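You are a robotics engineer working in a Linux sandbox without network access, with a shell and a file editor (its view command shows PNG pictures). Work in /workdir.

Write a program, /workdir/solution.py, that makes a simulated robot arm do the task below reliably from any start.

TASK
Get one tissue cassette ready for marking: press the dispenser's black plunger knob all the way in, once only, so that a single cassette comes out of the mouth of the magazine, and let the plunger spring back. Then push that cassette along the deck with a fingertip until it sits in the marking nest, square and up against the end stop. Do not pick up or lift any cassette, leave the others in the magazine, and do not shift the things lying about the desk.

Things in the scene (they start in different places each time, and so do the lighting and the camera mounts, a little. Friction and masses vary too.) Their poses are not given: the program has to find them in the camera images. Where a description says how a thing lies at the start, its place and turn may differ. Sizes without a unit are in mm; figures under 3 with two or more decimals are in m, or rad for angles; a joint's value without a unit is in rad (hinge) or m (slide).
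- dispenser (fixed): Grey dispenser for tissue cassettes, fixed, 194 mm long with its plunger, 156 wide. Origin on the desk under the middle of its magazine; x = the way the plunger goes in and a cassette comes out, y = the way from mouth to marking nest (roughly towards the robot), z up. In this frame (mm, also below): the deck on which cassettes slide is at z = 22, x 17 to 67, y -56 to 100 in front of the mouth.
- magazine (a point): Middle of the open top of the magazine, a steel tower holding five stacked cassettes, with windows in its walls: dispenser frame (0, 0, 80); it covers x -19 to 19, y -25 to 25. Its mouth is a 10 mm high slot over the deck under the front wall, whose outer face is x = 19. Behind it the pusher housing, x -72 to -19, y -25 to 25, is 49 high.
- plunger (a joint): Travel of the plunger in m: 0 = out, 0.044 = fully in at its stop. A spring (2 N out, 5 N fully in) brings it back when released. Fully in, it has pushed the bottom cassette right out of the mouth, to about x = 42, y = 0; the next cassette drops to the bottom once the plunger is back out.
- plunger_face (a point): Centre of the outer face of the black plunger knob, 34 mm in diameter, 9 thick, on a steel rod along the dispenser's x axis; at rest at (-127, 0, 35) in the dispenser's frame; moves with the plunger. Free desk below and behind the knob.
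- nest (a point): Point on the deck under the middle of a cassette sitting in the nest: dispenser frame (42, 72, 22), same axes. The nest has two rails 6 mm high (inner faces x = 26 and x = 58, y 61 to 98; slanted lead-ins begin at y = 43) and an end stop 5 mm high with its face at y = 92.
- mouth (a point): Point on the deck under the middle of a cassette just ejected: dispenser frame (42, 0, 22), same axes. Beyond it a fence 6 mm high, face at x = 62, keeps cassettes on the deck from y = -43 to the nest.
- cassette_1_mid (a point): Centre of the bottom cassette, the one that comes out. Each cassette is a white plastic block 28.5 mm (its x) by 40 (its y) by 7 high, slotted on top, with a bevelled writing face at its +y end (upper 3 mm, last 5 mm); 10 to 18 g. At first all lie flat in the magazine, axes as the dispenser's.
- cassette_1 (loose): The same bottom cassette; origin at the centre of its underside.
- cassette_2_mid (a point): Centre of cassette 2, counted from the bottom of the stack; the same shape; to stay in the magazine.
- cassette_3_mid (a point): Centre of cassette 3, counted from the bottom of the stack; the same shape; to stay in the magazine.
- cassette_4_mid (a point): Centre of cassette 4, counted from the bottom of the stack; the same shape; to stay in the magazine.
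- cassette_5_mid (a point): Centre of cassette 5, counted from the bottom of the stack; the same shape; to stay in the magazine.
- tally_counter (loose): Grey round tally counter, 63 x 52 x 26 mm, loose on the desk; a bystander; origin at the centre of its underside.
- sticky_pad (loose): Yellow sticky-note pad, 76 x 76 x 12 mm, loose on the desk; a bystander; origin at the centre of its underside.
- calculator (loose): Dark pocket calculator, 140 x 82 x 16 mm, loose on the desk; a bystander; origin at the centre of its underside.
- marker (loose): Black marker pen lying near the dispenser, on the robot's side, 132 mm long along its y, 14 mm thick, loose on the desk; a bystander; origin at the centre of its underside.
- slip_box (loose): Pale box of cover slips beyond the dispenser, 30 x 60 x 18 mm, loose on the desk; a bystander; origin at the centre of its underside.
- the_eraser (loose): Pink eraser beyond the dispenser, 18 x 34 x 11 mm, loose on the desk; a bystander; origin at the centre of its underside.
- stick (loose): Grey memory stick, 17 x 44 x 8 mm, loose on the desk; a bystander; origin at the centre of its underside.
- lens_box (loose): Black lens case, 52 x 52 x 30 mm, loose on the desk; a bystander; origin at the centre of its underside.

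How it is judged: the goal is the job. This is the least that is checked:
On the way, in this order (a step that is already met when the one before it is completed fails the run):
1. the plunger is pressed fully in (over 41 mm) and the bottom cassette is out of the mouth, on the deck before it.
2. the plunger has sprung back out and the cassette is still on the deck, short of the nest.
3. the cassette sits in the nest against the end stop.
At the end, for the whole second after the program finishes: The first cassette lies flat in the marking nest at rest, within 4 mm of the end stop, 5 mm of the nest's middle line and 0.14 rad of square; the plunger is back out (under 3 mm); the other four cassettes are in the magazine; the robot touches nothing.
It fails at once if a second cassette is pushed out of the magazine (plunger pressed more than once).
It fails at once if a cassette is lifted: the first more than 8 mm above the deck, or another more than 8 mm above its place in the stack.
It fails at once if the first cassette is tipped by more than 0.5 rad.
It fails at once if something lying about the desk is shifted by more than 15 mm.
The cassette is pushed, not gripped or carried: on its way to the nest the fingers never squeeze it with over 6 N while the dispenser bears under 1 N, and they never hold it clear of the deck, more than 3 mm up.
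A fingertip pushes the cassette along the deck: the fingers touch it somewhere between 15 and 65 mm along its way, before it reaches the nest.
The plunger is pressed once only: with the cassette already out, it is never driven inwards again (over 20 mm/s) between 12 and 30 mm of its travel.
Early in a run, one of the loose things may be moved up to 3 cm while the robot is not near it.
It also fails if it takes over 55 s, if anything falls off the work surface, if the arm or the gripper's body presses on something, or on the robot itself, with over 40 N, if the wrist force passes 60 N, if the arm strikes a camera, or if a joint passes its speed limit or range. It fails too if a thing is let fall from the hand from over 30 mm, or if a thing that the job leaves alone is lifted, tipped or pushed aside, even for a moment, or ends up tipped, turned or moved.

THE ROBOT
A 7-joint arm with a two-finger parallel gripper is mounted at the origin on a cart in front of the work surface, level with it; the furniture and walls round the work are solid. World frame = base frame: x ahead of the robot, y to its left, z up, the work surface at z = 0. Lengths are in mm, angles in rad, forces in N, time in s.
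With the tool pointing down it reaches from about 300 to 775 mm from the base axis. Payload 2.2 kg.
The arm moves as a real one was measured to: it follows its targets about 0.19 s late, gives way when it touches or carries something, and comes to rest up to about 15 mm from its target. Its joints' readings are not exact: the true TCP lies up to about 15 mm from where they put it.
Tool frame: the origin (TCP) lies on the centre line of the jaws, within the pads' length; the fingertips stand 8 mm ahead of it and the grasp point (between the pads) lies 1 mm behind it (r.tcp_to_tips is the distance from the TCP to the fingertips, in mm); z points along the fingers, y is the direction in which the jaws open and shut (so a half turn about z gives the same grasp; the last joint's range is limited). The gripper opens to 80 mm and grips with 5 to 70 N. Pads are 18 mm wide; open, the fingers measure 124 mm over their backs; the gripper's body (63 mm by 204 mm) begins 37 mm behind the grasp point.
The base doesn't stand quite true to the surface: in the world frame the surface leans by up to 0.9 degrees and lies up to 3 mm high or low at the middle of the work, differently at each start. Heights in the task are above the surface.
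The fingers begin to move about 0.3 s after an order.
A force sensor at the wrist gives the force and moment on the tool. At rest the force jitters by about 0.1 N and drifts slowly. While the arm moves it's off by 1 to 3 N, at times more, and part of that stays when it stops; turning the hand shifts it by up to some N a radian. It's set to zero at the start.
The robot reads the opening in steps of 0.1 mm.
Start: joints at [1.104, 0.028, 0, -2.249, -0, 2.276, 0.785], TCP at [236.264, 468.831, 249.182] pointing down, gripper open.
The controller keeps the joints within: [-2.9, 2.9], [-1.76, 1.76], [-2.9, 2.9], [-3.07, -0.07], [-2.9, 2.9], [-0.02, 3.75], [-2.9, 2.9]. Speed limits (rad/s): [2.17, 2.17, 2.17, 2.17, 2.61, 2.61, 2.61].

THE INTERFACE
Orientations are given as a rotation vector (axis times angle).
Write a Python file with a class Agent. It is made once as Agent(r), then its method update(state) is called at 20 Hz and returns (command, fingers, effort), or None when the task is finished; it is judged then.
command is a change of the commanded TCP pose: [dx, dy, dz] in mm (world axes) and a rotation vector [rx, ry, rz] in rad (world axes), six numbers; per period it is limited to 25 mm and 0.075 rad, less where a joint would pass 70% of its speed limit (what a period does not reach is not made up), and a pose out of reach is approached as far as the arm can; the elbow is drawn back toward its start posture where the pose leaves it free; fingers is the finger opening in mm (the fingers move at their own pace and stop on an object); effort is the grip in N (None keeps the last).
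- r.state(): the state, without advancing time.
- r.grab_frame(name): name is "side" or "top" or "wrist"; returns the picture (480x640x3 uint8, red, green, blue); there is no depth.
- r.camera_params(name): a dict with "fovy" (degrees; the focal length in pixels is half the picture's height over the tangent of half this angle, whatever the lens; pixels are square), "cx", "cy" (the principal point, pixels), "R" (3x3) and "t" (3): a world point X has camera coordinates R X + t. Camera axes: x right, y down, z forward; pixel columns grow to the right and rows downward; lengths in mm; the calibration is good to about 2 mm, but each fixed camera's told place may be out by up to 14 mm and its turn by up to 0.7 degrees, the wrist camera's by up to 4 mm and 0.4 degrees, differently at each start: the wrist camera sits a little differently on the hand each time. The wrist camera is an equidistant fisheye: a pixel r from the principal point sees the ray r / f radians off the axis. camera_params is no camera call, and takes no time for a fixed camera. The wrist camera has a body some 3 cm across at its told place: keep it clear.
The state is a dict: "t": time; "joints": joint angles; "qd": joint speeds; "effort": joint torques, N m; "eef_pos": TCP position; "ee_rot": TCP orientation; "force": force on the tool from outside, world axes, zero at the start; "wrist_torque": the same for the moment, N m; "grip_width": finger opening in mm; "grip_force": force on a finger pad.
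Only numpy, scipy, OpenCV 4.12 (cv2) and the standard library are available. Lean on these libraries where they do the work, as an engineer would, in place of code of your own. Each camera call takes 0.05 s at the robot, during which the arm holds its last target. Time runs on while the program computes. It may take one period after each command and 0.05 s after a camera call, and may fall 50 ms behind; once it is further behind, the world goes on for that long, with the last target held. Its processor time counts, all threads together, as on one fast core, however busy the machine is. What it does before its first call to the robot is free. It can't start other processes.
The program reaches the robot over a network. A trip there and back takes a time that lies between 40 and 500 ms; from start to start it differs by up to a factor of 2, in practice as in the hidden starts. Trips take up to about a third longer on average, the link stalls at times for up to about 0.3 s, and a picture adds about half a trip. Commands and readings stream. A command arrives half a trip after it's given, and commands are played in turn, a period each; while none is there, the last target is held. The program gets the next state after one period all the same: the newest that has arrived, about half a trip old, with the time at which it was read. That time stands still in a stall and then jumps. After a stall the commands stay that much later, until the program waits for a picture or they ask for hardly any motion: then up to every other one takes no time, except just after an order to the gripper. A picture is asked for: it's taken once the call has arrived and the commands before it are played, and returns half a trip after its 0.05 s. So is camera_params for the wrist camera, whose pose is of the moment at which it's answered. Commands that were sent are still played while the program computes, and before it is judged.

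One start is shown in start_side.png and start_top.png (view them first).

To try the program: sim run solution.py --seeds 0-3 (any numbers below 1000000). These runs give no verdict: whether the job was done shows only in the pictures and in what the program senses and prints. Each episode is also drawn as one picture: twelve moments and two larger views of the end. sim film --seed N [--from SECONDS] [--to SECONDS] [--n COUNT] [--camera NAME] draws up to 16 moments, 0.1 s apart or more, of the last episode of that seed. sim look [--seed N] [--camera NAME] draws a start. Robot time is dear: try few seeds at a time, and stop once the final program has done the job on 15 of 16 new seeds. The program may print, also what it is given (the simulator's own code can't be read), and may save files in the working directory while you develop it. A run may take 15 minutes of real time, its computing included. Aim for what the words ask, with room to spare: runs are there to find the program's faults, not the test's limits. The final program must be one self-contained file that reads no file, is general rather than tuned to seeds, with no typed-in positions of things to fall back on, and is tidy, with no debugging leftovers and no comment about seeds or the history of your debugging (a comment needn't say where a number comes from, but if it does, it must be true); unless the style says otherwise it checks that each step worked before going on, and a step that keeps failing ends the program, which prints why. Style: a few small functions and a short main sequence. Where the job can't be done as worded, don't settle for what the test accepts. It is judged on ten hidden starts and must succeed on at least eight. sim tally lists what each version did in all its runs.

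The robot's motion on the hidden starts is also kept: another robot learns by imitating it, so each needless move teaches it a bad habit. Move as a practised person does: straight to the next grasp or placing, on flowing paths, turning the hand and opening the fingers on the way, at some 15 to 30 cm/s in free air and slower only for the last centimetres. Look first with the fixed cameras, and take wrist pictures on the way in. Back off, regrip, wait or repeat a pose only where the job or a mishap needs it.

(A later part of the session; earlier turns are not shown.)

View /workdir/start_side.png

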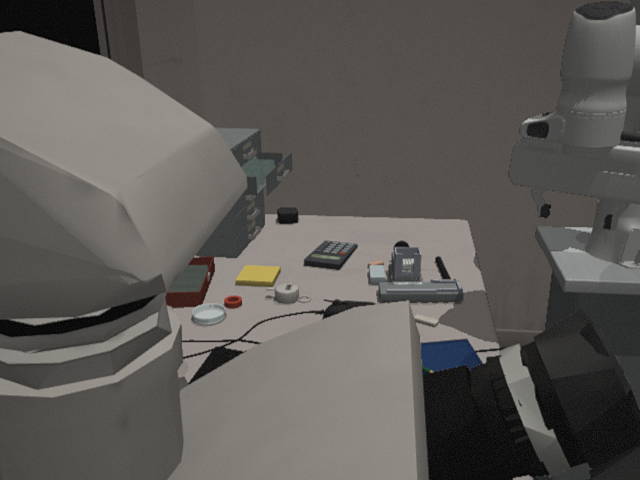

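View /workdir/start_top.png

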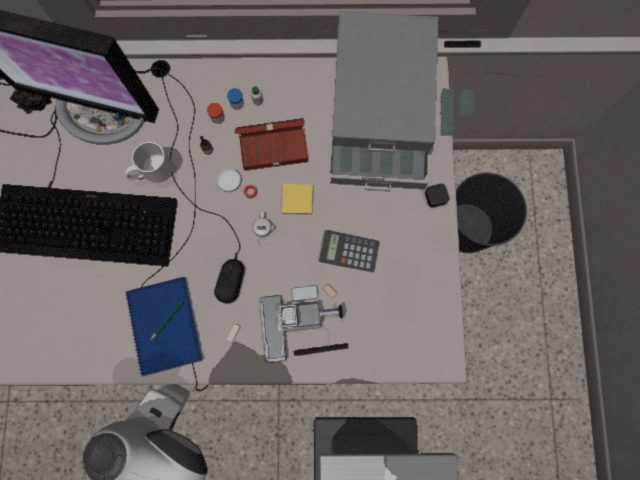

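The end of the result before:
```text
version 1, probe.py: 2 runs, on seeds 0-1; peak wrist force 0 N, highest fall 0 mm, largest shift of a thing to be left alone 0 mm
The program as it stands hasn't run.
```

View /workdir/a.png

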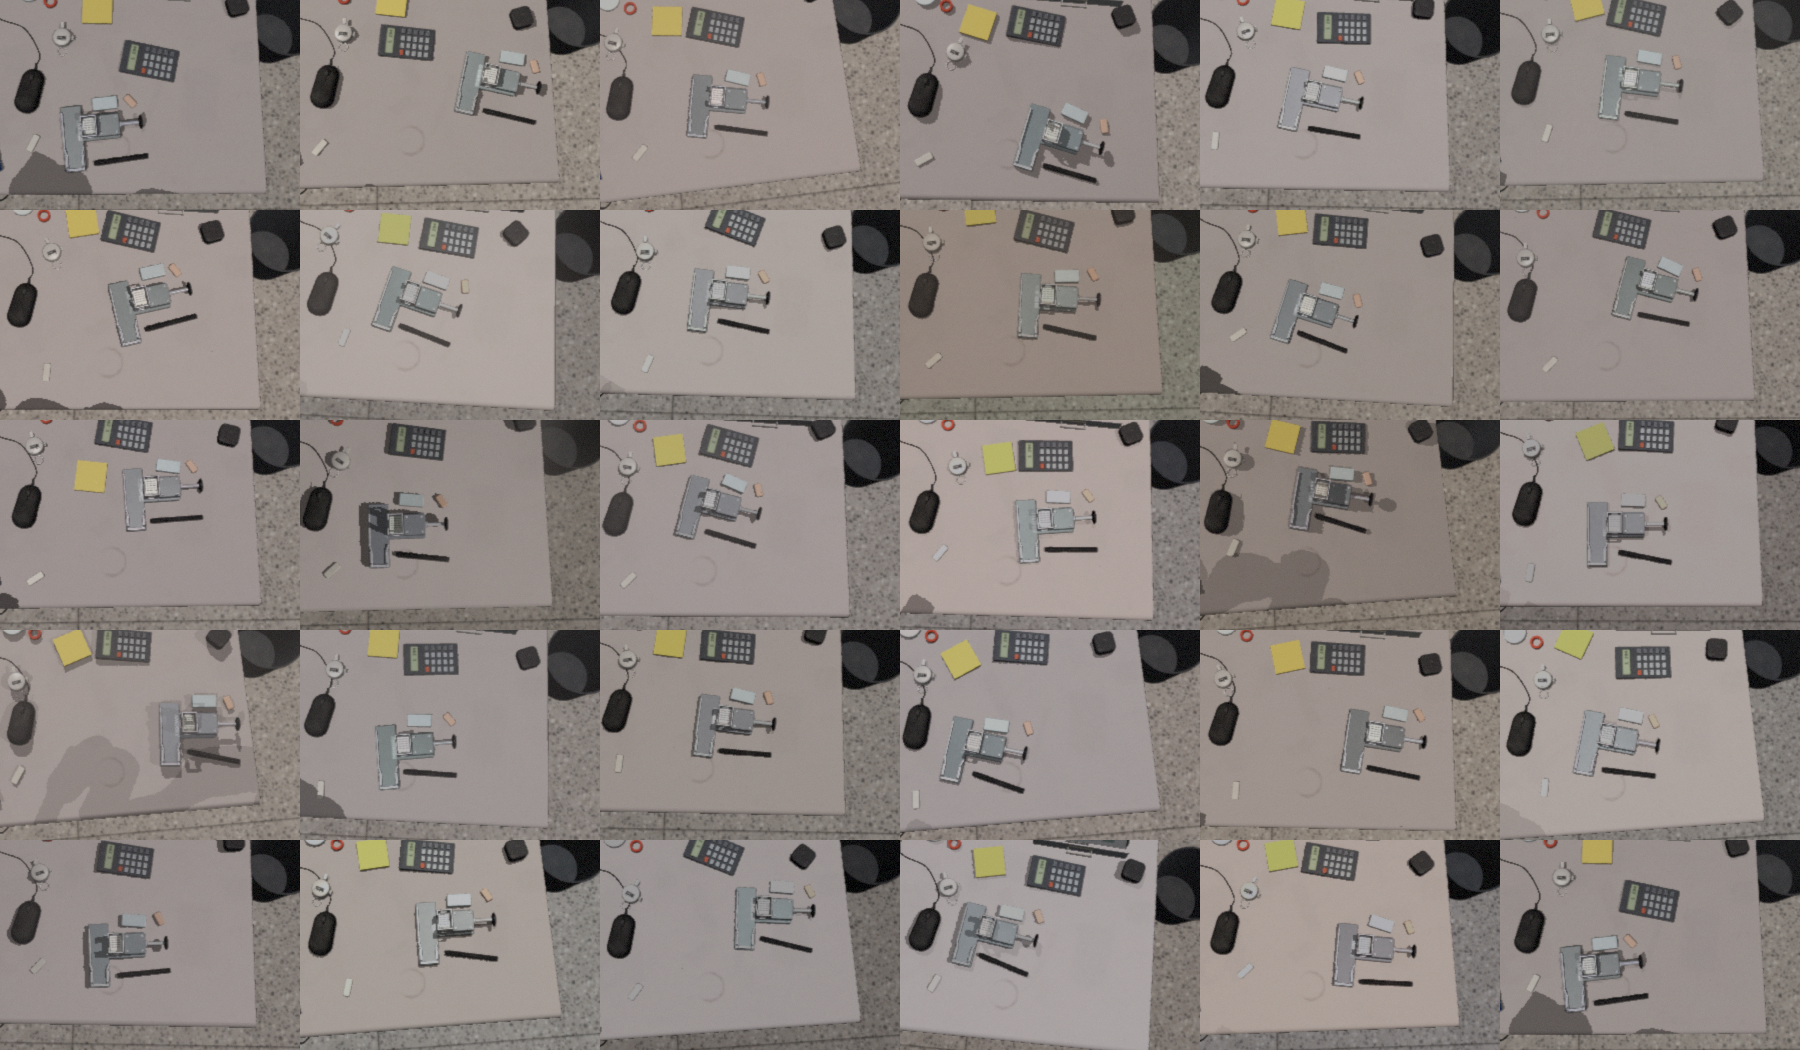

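```bash
cd /workdir; cat > coarse.py <<'E'
import numpy as np, cv2
from scipy.spatial.transform import Rotation
from scipy.optimize import minimize
def rot_z(a): return Rotation.from_rotvec([0,0,a]).as_matrix()
def project(cam, pts):
    f = 240 / np.tan(np.radians(cam['fovy']) / 2)
    p = pts @ cam['R'].T + cam['t']
    return f * p[..., :2] / p[..., 2:] + [cam['cx'], cam['cy']]
def edge_field(img,blur):
    g = cv2.GaussianBlur(np.log(img.astype(np.float32) + 20), (0, 0), blur)
    gx, gy = cv2.Sobel(g, -1, 1, 0) / 8, cv2.Sobel(g, -1, 0, 1) / 8
    xx,yy,xy=(cv2.transform(a,np.ones((1,3))/3) for a in (gx*gx,gy*gy,gx*gy))
    return np.dstack([xx-yy, 2*xy]) / (xx+yy + 0.02**2)[..., None]
def rect(x0,x1,y0,y1,z):
    c=[(x0,y0,z),(x1,y0,z),(x1,y1,z),(x0,y1,z)]
    return [(c[i],c[(i+1)%4]) for i in range(4)]
OUT=rect(17,67,-56,100,22)+rect(-72,-19,-25,25,49)+rect(-19,19,-25,25,80)+[((-72,s,35),(-118,s,35)) for s in(-5,5)]+rect(-127,-118,-17,17,35)
def samples(segs,step):
    P,D=[],[]
    for a,b in segs:
        a,b=np.array(a,float),np.array(b,float); L=np.linalg.norm(b-a); n=max(int(L/step),1)
        P.append(a+np.outer((np.arange(n)+.5)/n,b-a)); D.append(np.tile((b-a)/L,(n,1)))
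    return np.vstack(P),np.vstack(D)
def find(img,cam):
    F=edge_field(img,0.7)
    grey=cv2.cvtColor(img,cv2.COLOR_RGB2GRAY)
    dark=cv2.morphologyEx(grey,cv2.MORPH_BLACKHAT,np.ones((11,11)))/(cv2.dilate(grey,np.ones((11,11)))+10.)
    dark=cv2.GaussianBlur(dark.astype(np.float32),(0,0),1)
    P,D=samples(OUT,5)
    K=np.array([[-122.5,y,35] for y in (-10,-5,0,5,10)])
    def score(o,yaw):
        R=rot_z(yaw); o=o[:,None]
        uv=project(cam,P@R.T+o)
        d=project(cam,(P+D)@R.T+o[len(o)//2])-uv[len(o)//2]
        a=2*np.arctan2(d[:,0],-d[:,1])
        v=cv2.remap(F,uv.astype(np.float32),None,cv2.INTER_LINEAR)
        k=cv2.remap(dark,project(cam,K@R.T+o).astype(np.float32),None,cv2.INTER_LINEAR)
        return (v[...,0]@np.cos(a)+v[...,1]@np.sin(a))/len(P)*np.minimum(k.mean(1)/.5,1)
    X,Y=np.meshgrid(np.arange(250,850,4.),np.arange(-450,450,4.))
    G=np.stack([X.ravel(),Y.ravel(),0*X.ravel()+35],-1)
    dk=cv2.remap(dark,project(cam,G).reshape(*X.shape,2).astype(np.float32),None,cv2.INTER_LINEAR)
    G=G[((dk>.35)&(dk>=cv2.dilate(dk,np.ones((5,5)))-.1)).ravel()]
    c=[]
    for yaw in np.pi/2+np.arange(-.8,.81,.04):
        o=G-rot_z(yaw)@K[2]
        s=score(o,yaw); i=s.argmax(); c.append((s[i],*o[i,:2],yaw*100))
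    c.sort(reverse=True)
    res=[minimize(lambda p:-score(np.array([[p[0],p[1],0]]),p[2]/100)[0],x[1:],method='Nelder-Mead',options=dict(initial_simplex=x[1:]+3*np.eye(4,3),xatol=.2,fatol=1e-3)) for x in c[:3]]
    b=min(res,key=lambda r:r.fun)
    other=[x[0] for x in c if np.hypot(*(x[1:3]-b.x[:2]))>30]
    return np.array([*b.x[:2],0]),b.x[2]/100,-b.fun,c[0][0],other[0],len(G)
if __name__=='__main__':
    import pickle,glob,time
    cam=pickle.load(open(sorted(glob.glob('d/p*'))[1],'rb'))['topp']
    out=[]
    for f in sorted(glob.glob('tops/*.png')):
        im=cv2.imread(f); t=time.process_time(); r=find(im[...,::-1].copy(),cam); print(f,r[0].round(),np.round(r[1:],2),round(time.process_time()-t,2))
        im=cv2.resize(im,None,fx=2,fy=2); P,_=samples(OUT,6)
        uv=project(cam,P@rot_z(r[1]).T+r[0])*2+.5
        for u,v in uv.round().astype(int): im[v,u]=(0,0,255)
        u,v=uv.mean(0).astype(int); out.append(im[v-100:v+100,u-120:u+160])
    out.append(out[0])
    cv2.imwrite('a.png',np.vstack([np.hstack(out[i*6:i*6+6]) for i in range(5)]))
E
python3 coarse.py
```

View /workdir/a.png

```text
tops/0.png [479. 230.   0.] [1.65e+00 5.30e-01 4.80e-01 1.30e-01 5.71e+02] 0.31
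tops/1.png [598. -12.   0.] [1.36e+00 6.10e-01 5.00e-01 1.30e-01 5.82e+02] 0.31
tops/10.png [549. 164.   0.] [1.49e+00 4.60e-01 4.30e-01 1.20e-01 6.92e+02] 0.36
tops/11.png [466.  80.   0.] [1.26e+00 5.20e-01 4.90e-01 1.40e-01 5.53e+02] 0.29
tops/12.png [563. 176.   0.] [1.36e+00 4.70e-01 4.00e-01 1.10e-01 6.98e+02] 0.38
tops/13.png [593. 127.   0.] [1.44e+00 4.40e-01 4.10e-01 1.10e-01 4.56e+02] 0.22
tops/14.png [570. 106.   0.] [1.79e+00 5.50e-01 5.10e-01 1.50e-01 6.09e+02] 0.33
tops/15.png [582. 174.   0.] [1.23e+00 5.40e-01 5.10e-01 1.00e-01 4.82e+02] 0.24
tops/16.png [587. 161.   0.] [1.46e+00 5.30e-01 4.90e-01 1.20e-01 5.97e+02] 0.33
tops/17.png [576.  89.   0.] [1.47e+00 5.00e-01 4.70e-01 1.20e-01 5.56e+02] 0.29
tops/18.png [554. 186.   0.] [1.25e+00 5.50e-01 5.10e-01 1.50e-01 5.32e+02] 0.28
tops/19.png [611.  90.   0.] [1.32e+00 4.40e-01 4.20e-01 1.10e-01 6.20e+02] 0.31
tops/2.png [621.  81.   0.] [1.63e+00 5.50e-01 5.20e-01 1.10e-01 4.89e+02] 0.24
tops/20.png [531. 215.   0.] [1.62e+00 5.20e-01 4.70e-01 1.20e-01 6.56e+02] 0.36
tops/21.png [590. 178.   0.] [1.33e+00 5.00e-01 4.20e-01 1.30e-01 8.86e+02] 0.49
tops/22.png [542. 100.   0.] [1.64e+00 5.80e-01 5.30e-01 1.30e-01 5.02e+02] 0.25
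tops/23.png [613. 152.   0.] [1.40e+00 5.50e-01 5.10e-01 1.20e-01 5.08e+02] 0.25
tops/24.png [534. 169.   0.] [1.57e+00 5.90e-01 5.30e-01 1.40e-01 6.34e+02] 0.34
tops/25.png [557.  -6.   0.] [1.56e+00 6.10e-01 5.40e-01 1.20e-01 4.04e+02] 0.21
tops/26.png [508. 196.   0.] [1.63e+00 5.20e-01 4.90e-01 1.20e-01 4.72e+02] 0.26
tops/27.png [572. 142.   0.] [1.46e+00 5.10e-01 4.90e-01 1.40e-01 9.33e+02] 0.54
tops/28.png [514. 265.   0.] [1.34e+00 5.40e-01 5.20e-01 1.40e-01 8.55e+02] 0.46
tops/29.png [532.  23.   0.] [1.42e+00 5.10e-01 5.00e-01 1.30e-01 4.87e+02] 0.23
tops/3.png [532. 187.   0.] [1.38e+00 5.60e-01 5.10e-01 1.80e-01 5.81e+02] 0.31
tops/30.png [532. 164.   0.] [1.63e+00 5.90e-01 5.80e-01 1.40e-01 6.14e+02] 0.32
tops/31.png [587.  99.   0.] [1.62e+00 5.00e-01 4.50e-01 1.90e-01 9.05e+02] 0.45
tops/32.png [619.  53.   0.] [1.54e+00 5.40e-01 4.90e-01 1.40e-01 8.61e+02] 0.44
tops/33.png [572. 236.   0.] [1.35e+00 5.70e-01 4.90e-01 1.60e-01 5.65e+02] 0.28
tops/4.png [527.  48.   0.] [1.49e+00 5.60e-01 5.20e-01 1.50e-01 6.80e+02] 0.36
```

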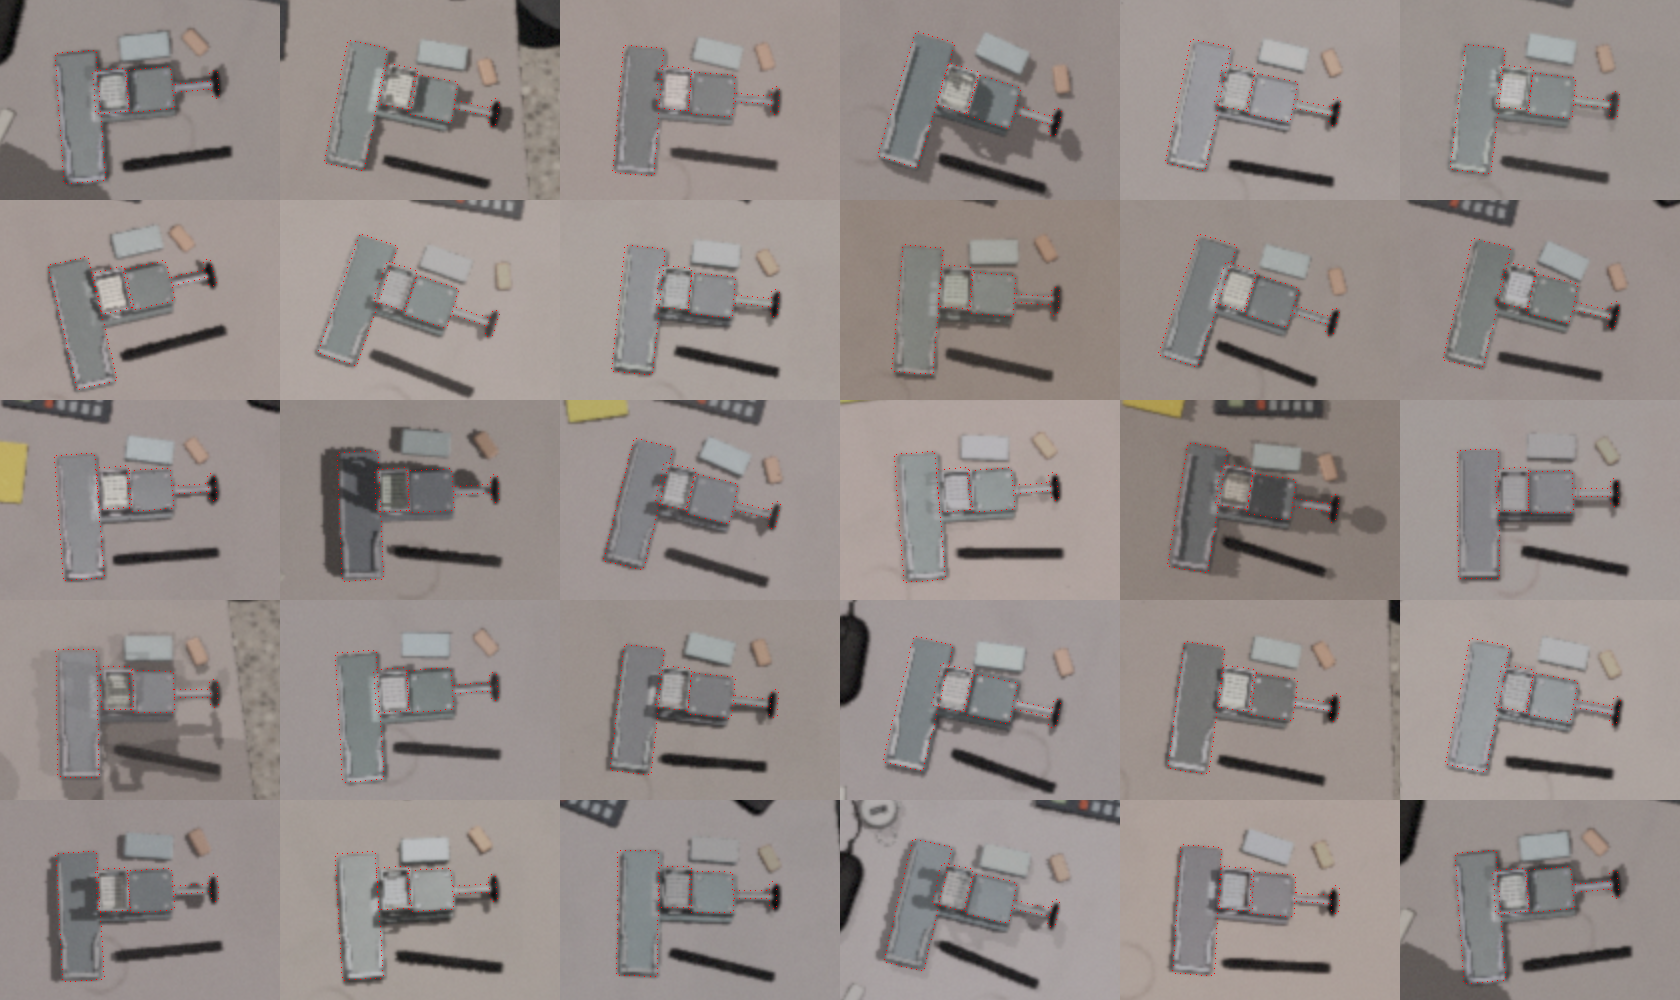

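```bash
cd /workdir; python3 - <<'E'
src=open('coarse.py').read().split("if __name__")[0]
src+='''
import pickle,os
def hand(yaw,tilt): return Rotation.from_rotvec([0,0,yaw])*Rotation.from_rotvec([0,tilt,0])*Rotation.from_rotvec([np.pi,0,0])
class Agent:
    def __init__(s,r):
        s.r=r; s.g=s.main(); s.log=[]; s.pics=[]; s.w=80
    def update(s,st):
        s.st=st
        c=next(s.g,None)
        if c is None:
            pickle.dump(dict(log=s.log,pics=s.pics,top=s.top),open('d/e%d.pkl'%os.getpid(),'wb')); print(os.getpid())
            return None
        s.log.append((st,s.p.copy(),s.R.as_rotvec()))
        return c,s.w,None
    def move(s,p,R,T):
        n=int(T*20); p0,R0=s.p,s.R; rv=(R*R0.inv()).as_rotvec()
        for i in range(1,n+1):
            u=i/n; u=u*u*(3-2*u)
            pn=p0+(p-p0)*u; Rn=Rotation.from_rotvec(rv*u)*R0
            c=np.r_[pn-s.p,(Rn*s.R.inv()).as_rotvec()]; s.p,s.R=pn,Rn
            yield c
    def pic(s):
        for i in range(14): yield np.zeros(6)
        im=s.r.grab_frame('wrist'); st=s.r.state(); s.pics.append((im,st,s.r.camera_params('wrist')))
        print(st['t'],(st['eef_pos']-s.p).round(1),(Rotation.from_rotvec(st['ee_rot'])*s.R.inv()).as_rotvec().round(3),st['force'].round(1),st['grip_width'])
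    def main(s):
        s.p=s.st['eef_pos'].copy(); s.R=Rotation.from_rotvec(s.st['ee_rot'])
        im=s.r.grab_frame('top'); cam=s.r.camera_params('top')
        o,yaw,*_=find(im,cam); s.top=(im,cam,o,yaw); print(o,yaw)
        W=lambda *p:o+rot_z(yaw)@p
        yield from s.move(W(-45,0,150),hand(yaw,0),2.8); yield from s.pic()
        s.w=0
        yield from s.move(W(-150,0,110),hand(yaw,0),1); yield from s.pic()
        yield from s.move(W(-100,0,140),hand(yaw,0),.7)
        yield from s.move(W(60,-38,130),hand(yaw,.44),1.4); yield from s.pic()
        yield from s.move(W(75,-38,80),hand(yaw,.44),.7); yield from s.pic()
        yield from s.move(W(75,50,80),hand(yaw,.44),1.5); yield from s.pic()
'''
open('explore.py','w').write(src)
E
sim run explore.py --seeds 0-2; python3 -c "
import cv2,numpy as np,pickle,glob
P=[pickle.load(open(f,'rb')) for f in sorted(glob.glob('d/e*'))]
cv2.imwrite('b.png',np.vstack([np.hstack([p['pics'][i][0] for p in P]) for i in (0,1,2,3)])[...,::-1])
"
```

View /workdir/b.png

```text
seed 0: ran (15.31 s, 0.23 s of it while the program computed)
  peaks (forces smoothed over 0.04 s; joint_speed as a share of its limit): {'wrist_N': 0.89, 'joint_speed': 0.35}
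  printed:
    [500.62250194 -36.10645807   0.        ] 1.2725391777588253
    4.1917 [-4.2  2.  -0.6] [ 0.003  0.01  -0.007] [-1.2  0.2  0.1] 80.028
    6.2667 [-2.7  2.9 -0.1] [ 0.008  0.015 -0.006] [-1.  -0.1  0.1] 0.46799999999999997
    9.4333 [-2.2  3.  -2.2] [ 0.032 -0.007  0.003] [-1.2 -0.6 -2. ] 0.46799999999999997
    11.2417 [-4.1  0.5  0.5] [ 0.011  0.012 -0.   ] [-1.3 -0.4 -2.6] 0.46799999999999997
    13.825 [ 2.6  1.8 -4.6] [ 0.009  0.02  -0.006] [-1.5 -0.4 -2.1] 0.46799999999999997
    1337
seed 1: ran (14.67 s, 0.23 s of it while the program computed)
  peaks (forces smoothed over 0.04 s; joint_speed as a share of its limit): {'wrist_N': 0.89, 'joint_speed': 0.37}
  printed:
    [432.23652207 214.05987873   0.        ] 1.8568951680851733
    4.0583 [-4.9 -2.   0.9] [-0.01   0.011 -0.007] [ 1.9  2.9 -0.3] 80.028
    6.0167 [-5.  -0.2  0.9] [-0.005  0.015 -0.005] [ 1.6  2.6 -0.2] 0.46799999999999997
    9.1 [-2.5  0.2 -1.7] [0.029 0.01  0.002] [1.  3.9 0.4] 0.46799999999999997
    10.775 [-3.  -2.5  0.8] [ 0.001  0.015 -0.001] [1.4 3.9 0.2] 0.46799999999999997
    13.25 [ 1.9  2.  -4.2] [-0.004  0.021 -0.007] [1.4 4.  0.6] 0.46799999999999997
    1338
seed 2: ran (15.43 s, 0.29 s of it while the program computed)
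  peaks (forces smoothed over 0.04 s; joint_speed as a share of its limit): {'wrist_N': 0.93, 'joint_speed': 0.35}
  printed:
    [581.76930433 -25.18394348   0.        ] 1.311600537878968
    4.2667 [-1.3  2.  -2.7] [ 0.004 -0.013 -0.01 ] [0.4 0.1 0.2] 80.028
    6.3417 [-1.5  2.7 -0.8] [ 0.013  0.012 -0.005] [ 0.3  0.1 -0.1] 0.46799999999999997
    9.5083 [-2.1  2.5 -2.5] [ 0.034 -0.008  0.003] [0.3 0.2 0.1] 0.46799999999999997
    11.3667 [-4.3  0.2  0.1] [0.013 0.012 0.001] [0.4 0.1 0.1] 0.46799999999999997
    13.9417 [ 2.8  2.2 -5.2] [ 0.014  0.019 -0.006] [ 0.4  0.4 -0.2] 0.46799999999999997
    1339
seed 0 drawn, picture: /workdir/pics/film_5_0.png
seed 1 drawn, picture: /workdir/pics/film_5_1.png
seed 2 drawn, picture: /workdir/pics/film_5_2.png
3 run
```

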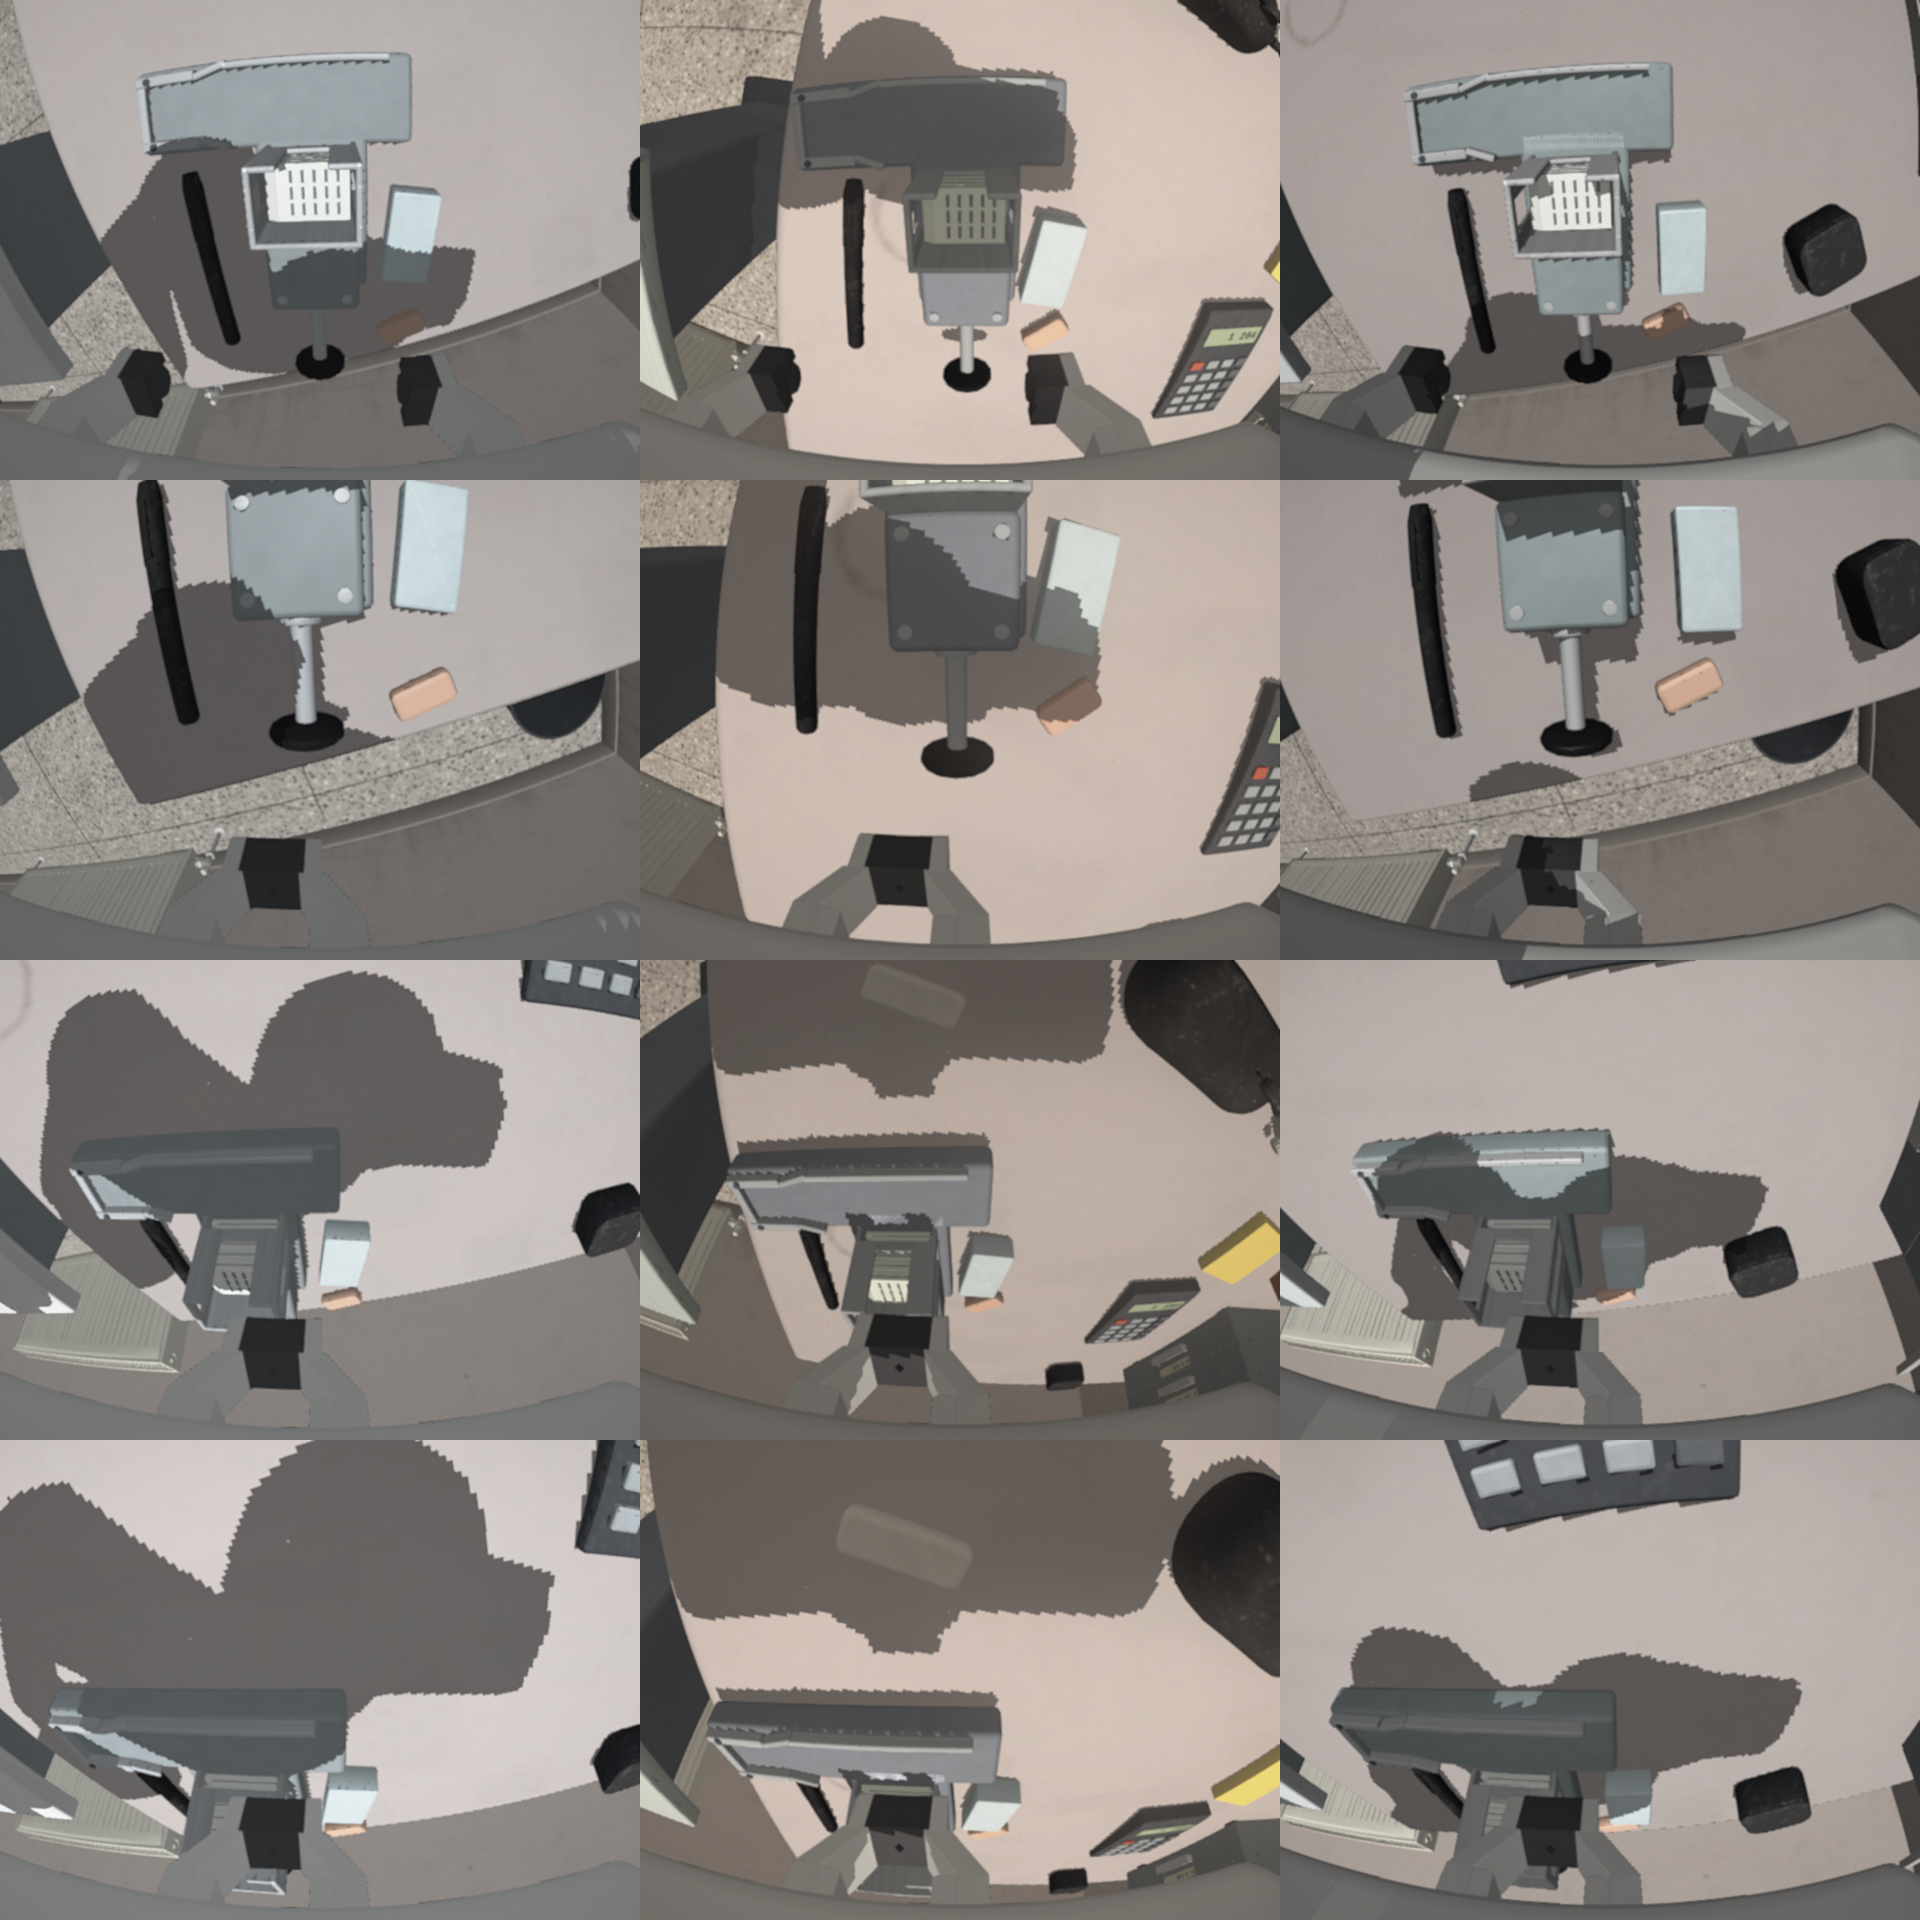

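```bash
cd /workdir; python3 -c "
import cv2,numpy as np,pickle,glob
P=[pickle.load(open(f,'rb')) for f in sorted(glob.glob('d/e*'))]
z=lambda im,y,x:cv2.resize(im[y:y+300,x:x+320],None,fx=3,fy=3,interpolation=cv2.INTER_CUBIC)
g=lambda a:(255*(a/255.)**.7).astype(np.uint8)
cv2.imwrite('b.png',g(np.vstack([np.hstack([z(P[0]['pics'][0][0],40,120),z(P[2]['pics'][0][0],40,100)]),np.hstack([z(P[1]['pics'][2][0],160,70),z(P[2]['pics'][2][0],160,60)])]))[...,::-1])
import matplotlib
" ; python3 - <<'E'
import numpy as np,pickle,glob
p=pickle.load(open(sorted(glob.glob('/workdir/d/e*'))[0],'rb'))
np.set_printoptions(suppress=True,precision=1,linewidth=200)
for st,c,r in p['log'][::3]: print(round(st['t'],2),c,st['eef_pos']-c,st['force'])
E
```

View /workdir/b.png

```text
0.0 [236.3 467.8 246.6] [-0.2  0.5  0.1] [0. 0. 0.]
0.56 [239.7 460.4 245.3] [-3.7  8.   1.4] [-0.3 -0.1  0.1]
0.7 [246.8 444.8 242.5] [-10.8  23.5   4.2] [-0.2 -0.1  0.1]
0.85 [257.2 422.2 238.5] [-20.7  44.7   7. ] [-0.3  0.1  0.5]
1.02 [270.4 393.6 233.5] [-29.3  65.8   7.5] [-0.1  0.7 -0.3]
1.17 [285.9 359.8 227.5] [-35.6  85.    8.5] [-0.2  0.8 -0.6]
1.3 [303.2 322.1 220.8] [-41.  102.   10.8] [-1.1  0.4 -0.3]
1.45 [321.9 281.3 213.6] [-44.3 112.8  13. ] [-0.4 -0.3 -0.1]
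1.62 [341.6 238.5 206.1] [-44.9 115.8  14.3] [-0.6  1.   0.5]
1.76 [361.7 194.6 198.3] [-47.6 121.7  16. ] [-0.5  0.7 -0.8]
1.91 [381.8 150.8 190.6] [-48.5 122.7  16.8] [ 0.1 -0.1  0.1]
2.07 [401.5 108.  183. ] [-47.8 118.5  16.9] [-0.2 -0.4 -0.5]
2.22 [420.2  67.2 175.8] [-47.5 114.4  17.3] [-1.4 -0.5  0.1]
2.35 [437.6  29.4 169.2] [-49.6 113.   20. ] [-0.4  0.1 -0.3]
2.51 [453.   -4.3 163.2] [-48.7 101.5  20.8] [-1.4 -0.6 -0.5]
2.67 [466.2 -33.  158.1] [-47.   87.1  18.9] [-0.9  0.1 -0.2]
2.82 [476.6 -55.6 154.2] [-42.4  74.3  17.2] [-0.5  0.2 -0. ]
2.97 [483.7 -71.1 151.4] [-34.9  59.   14.6] [-0.5  0.4  0.9]
3.12 [487.2 -78.6 150.1] [-25.7  39.7  10.8] [-0.3 -0.1 -0.3]
3.27 [487.4 -79.1 150. ] [-16.1  17.9   6.6] [-0.5 -0.3  0.6]
3.42 [487.4 -79.1 150. ] [-9.3  4.1  3.2] [-1.2 -0.4  0.2]
3.57 [487.4 -79.1 150. ] [-5.9 -0.5  1.1] [-0.9 -0.3  0. ]
3.69 [487.4 -79.1 150. ] [-5.   0.3  0.4] [-1.   0.1 -0.2]
3.87 [487.4 -79.1 150. ] [-4.6  1.8  0. ] [-1.   0.1 -0.1]
4.42 [485.5 -85.2 147.6] [-2.3  7.9  1.8] [-0.9  0.4  0.1]
4.57 [ 480.7 -100.8  141.4] [ 2.5 23.7  8. ] [-0.9  0.2  0.1]
4.72 [ 474.3 -121.8  133. ] [ 8.6 43.2 16.1] [-0.9  0.9  0.5]
4.87 [ 467.4 -144.2  124.1] [13.6 54.7 22.7] [-0.7  0.6  0.6]
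5.02 [ 461.4 -163.8  116.2] [15.1 53.5 24.3] [-0.4  0.   0.2]
5.15 [ 457.4 -176.7  111.1] [12.5 44.7 21.5] [-2.4 -0.2 -0.7]
5.32 [ 456.5 -179.5  110. ] [ 5.2 22.8 12.6] [-0.8 -0.2 -0.8]
5.45 [ 456.5 -179.5  110. ] [-0.4  8.1  6.1] [-1.4 -0.4  0.3]
5.61 [ 456.5 -179.5  110. ] [-4.  -0.3  1.7] [-1.2 -0.   0.2]
5.77 [ 456.5 -179.5  110. ] [-3.7  0.4  0.9] [-0.9  0.1  0.1]
5.91 [ 456.5 -179.5  110. ] [-2.9  2.3  0.5] [-0.9  0.4  0.2]
6.44 [ 457.4 -176.8  111.7] [-3.6  0.1 -1.9] [-1.   0.4  0.1]
6.59 [ 460.8 -165.6  118.7] [ -7.  -11.1  -9. ] [-0.9  0.4  0.1]
6.72 [ 465.5 -150.5  128.2] [-11.4 -25.5 -18.6] [-0.7 -0.1  0.5]
6.88 [ 469.5 -137.3  136.5] [-12.8 -33.4 -26.4] [-1.1 -0.2  0.5]
7.04 [ 471.2 -131.7  140. ] [ -7.7 -27.5 -24.8] [-1.2 -0.2  0.3]
7.19 [ 473.9 -127.2  139.7] [ -3.7 -18.3 -15.9] [-0.8  0.6  0.8]
7.34 [ 481.1 -115.   138.8] [ -6.8 -19.5  -7.2] [-0.4  0.4  0.6]
7.48 [491.5 -97.2 137.6] [-15.9 -33.7  -2.9] [-0.8  0.1  0.3]
7.63 [504.  -75.9 136.1] [-26.9 -49.2  -1.2] [-1.5 -0.7 -0.2]
7.79 [517.4 -53.2 134.5] [-34.4 -55.4   2.3] [-1.3  0.  -0. ]
7.94 [530.3 -31.3 132.9] [-37.5 -55.    5.4] [-1.7  0.3  0.4]
8.07 [541.6 -12.1 131.6] [-38.3 -52.9   6.4] [-1.1  1.  -0.9]
8.23 [550.    2.2 130.6] [-33.7 -42.7   5.7] [-1.2  0.1 -0.5]
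8.39 [554.3   9.5 130. ] [-25.2 -27.9   4.2] [-1.2 -0.2 -0.9]
8.54 [554.6  10.1 130. ] [-15.  -11.2   2.2] [-0.9  0.3 -2.1]
8.67 [554.6  10.1 130. ] [-8.3 -1.   0.4] [-1.1 -0.4 -2.6]
8.84 [554.6  10.1 130. ] [-3.3  4.6 -1.9] [-1.2  0.1 -2.2]
8.99 [554.6  10.1 130. ] [-2.4  4.3 -2.5] [-1.4 -0.5 -1.9]
9.14 [554.6  10.1 130. ] [-2.2  4.  -2.3] [-1.4 -0.3 -1.8]
9.68 [555.1  11.8 124.1] [-2.7  1.   3.7] [-1.2 -0.5 -2.2]
9.84 [556.3  15.7 110.3] [-3.9 -2.9 17.5] [-1.3 -0.7 -1.9]
9.98 [557.7  20.2  94.6] [-5.7 -7.  31.9] [-1.6 -0.4 -1.8]
10.14 [558.7  23.6  82.8] [-8.2 -8.4 36.7] [-1.2 -0.1 -2. ]
10.28 [559.   24.4  80. ] [-9.  -5.5 28.3] [-1.8 -1.  -1.7]
10.44 [559.   24.4  80. ] [-8.3 -0.5 11.2] [-1.6  0.5 -2.3]
10.59 [559.   24.4  80. ] [-7.3  1.5  0.8] [-1.1 -0.2 -2.4]
10.73 [559.   24.4  80. ] [-6.   1.4 -1.1] [-1.2 -0.6 -2.6]
10.89 [559.   24.4  80. ] [-4.6  0.8 -0.1] [-1.2 -0.6 -1.7]
11.41 [557.9  24.7  80. ] [-3.   0.2  0.6] [-1.4 -0.7 -2.3]
11.55 [552.8  26.3  80. ] [ 2.2 -1.4  0.7] [-1.2 -0.2 -2.2]
11.71 [544.2  29.   80. ] [10.7 -4.1  0.7] [-1.5 -0.5 -2.1]
11.86 [533.4  32.3  80. ] [21.3 -6.6  0.7] [-1.2 -0.5 -1.8]
12.0 [521.1  36.1  80. ] [30.4 -8.  -1.7] [-0.8 -0.9 -2.3]
12.14 [508.6  39.9  80. ] [35.8 -8.4 -5.7] [-0.7 -0.7 -2.7]
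12.3 [496.7  43.6  80. ] [36.3 -7.4 -7.9] [-1.4 -0.2 -2.7]
12.44 [486.5  46.7  80. ] [35.2 -6.4 -7.6] [-1.7  0.1 -1.9]
12.61 [479.  49.  80.] [29.2 -4.4 -6.8] [-1.5  0.1 -2.1]
12.75 [475.1  50.2  80. ] [22.  -2.4 -6.4] [-2.  -0.6 -1.7]
12.91 [474.9  50.3  80. ] [12.   0.4 -6. ] [-1.5 -0.7 -2.5]
13.06 [474.9  50.3  80. ] [ 5.4  2.1 -5.5] [-1.3 -0.4 -2.2]
13.2 [474.9  50.3  80. ] [ 2.8  2.5 -5. ] [-1.3 -0.3 -1.9]
13.35 [474.9  50.3  80. ] [ 2.5  2.1 -4.6] [-1.3 -0.6 -2. ]
13.51 [474.9  50.3  80. ] [ 2.6  1.9 -4.6] [-1.4 -0.4 -2.2]
Traceback (most recent call last):
  File "<string>", line 7, in <module>
    import matplotlib
ModuleNotFoundError: No module named 'matplotlib'
```

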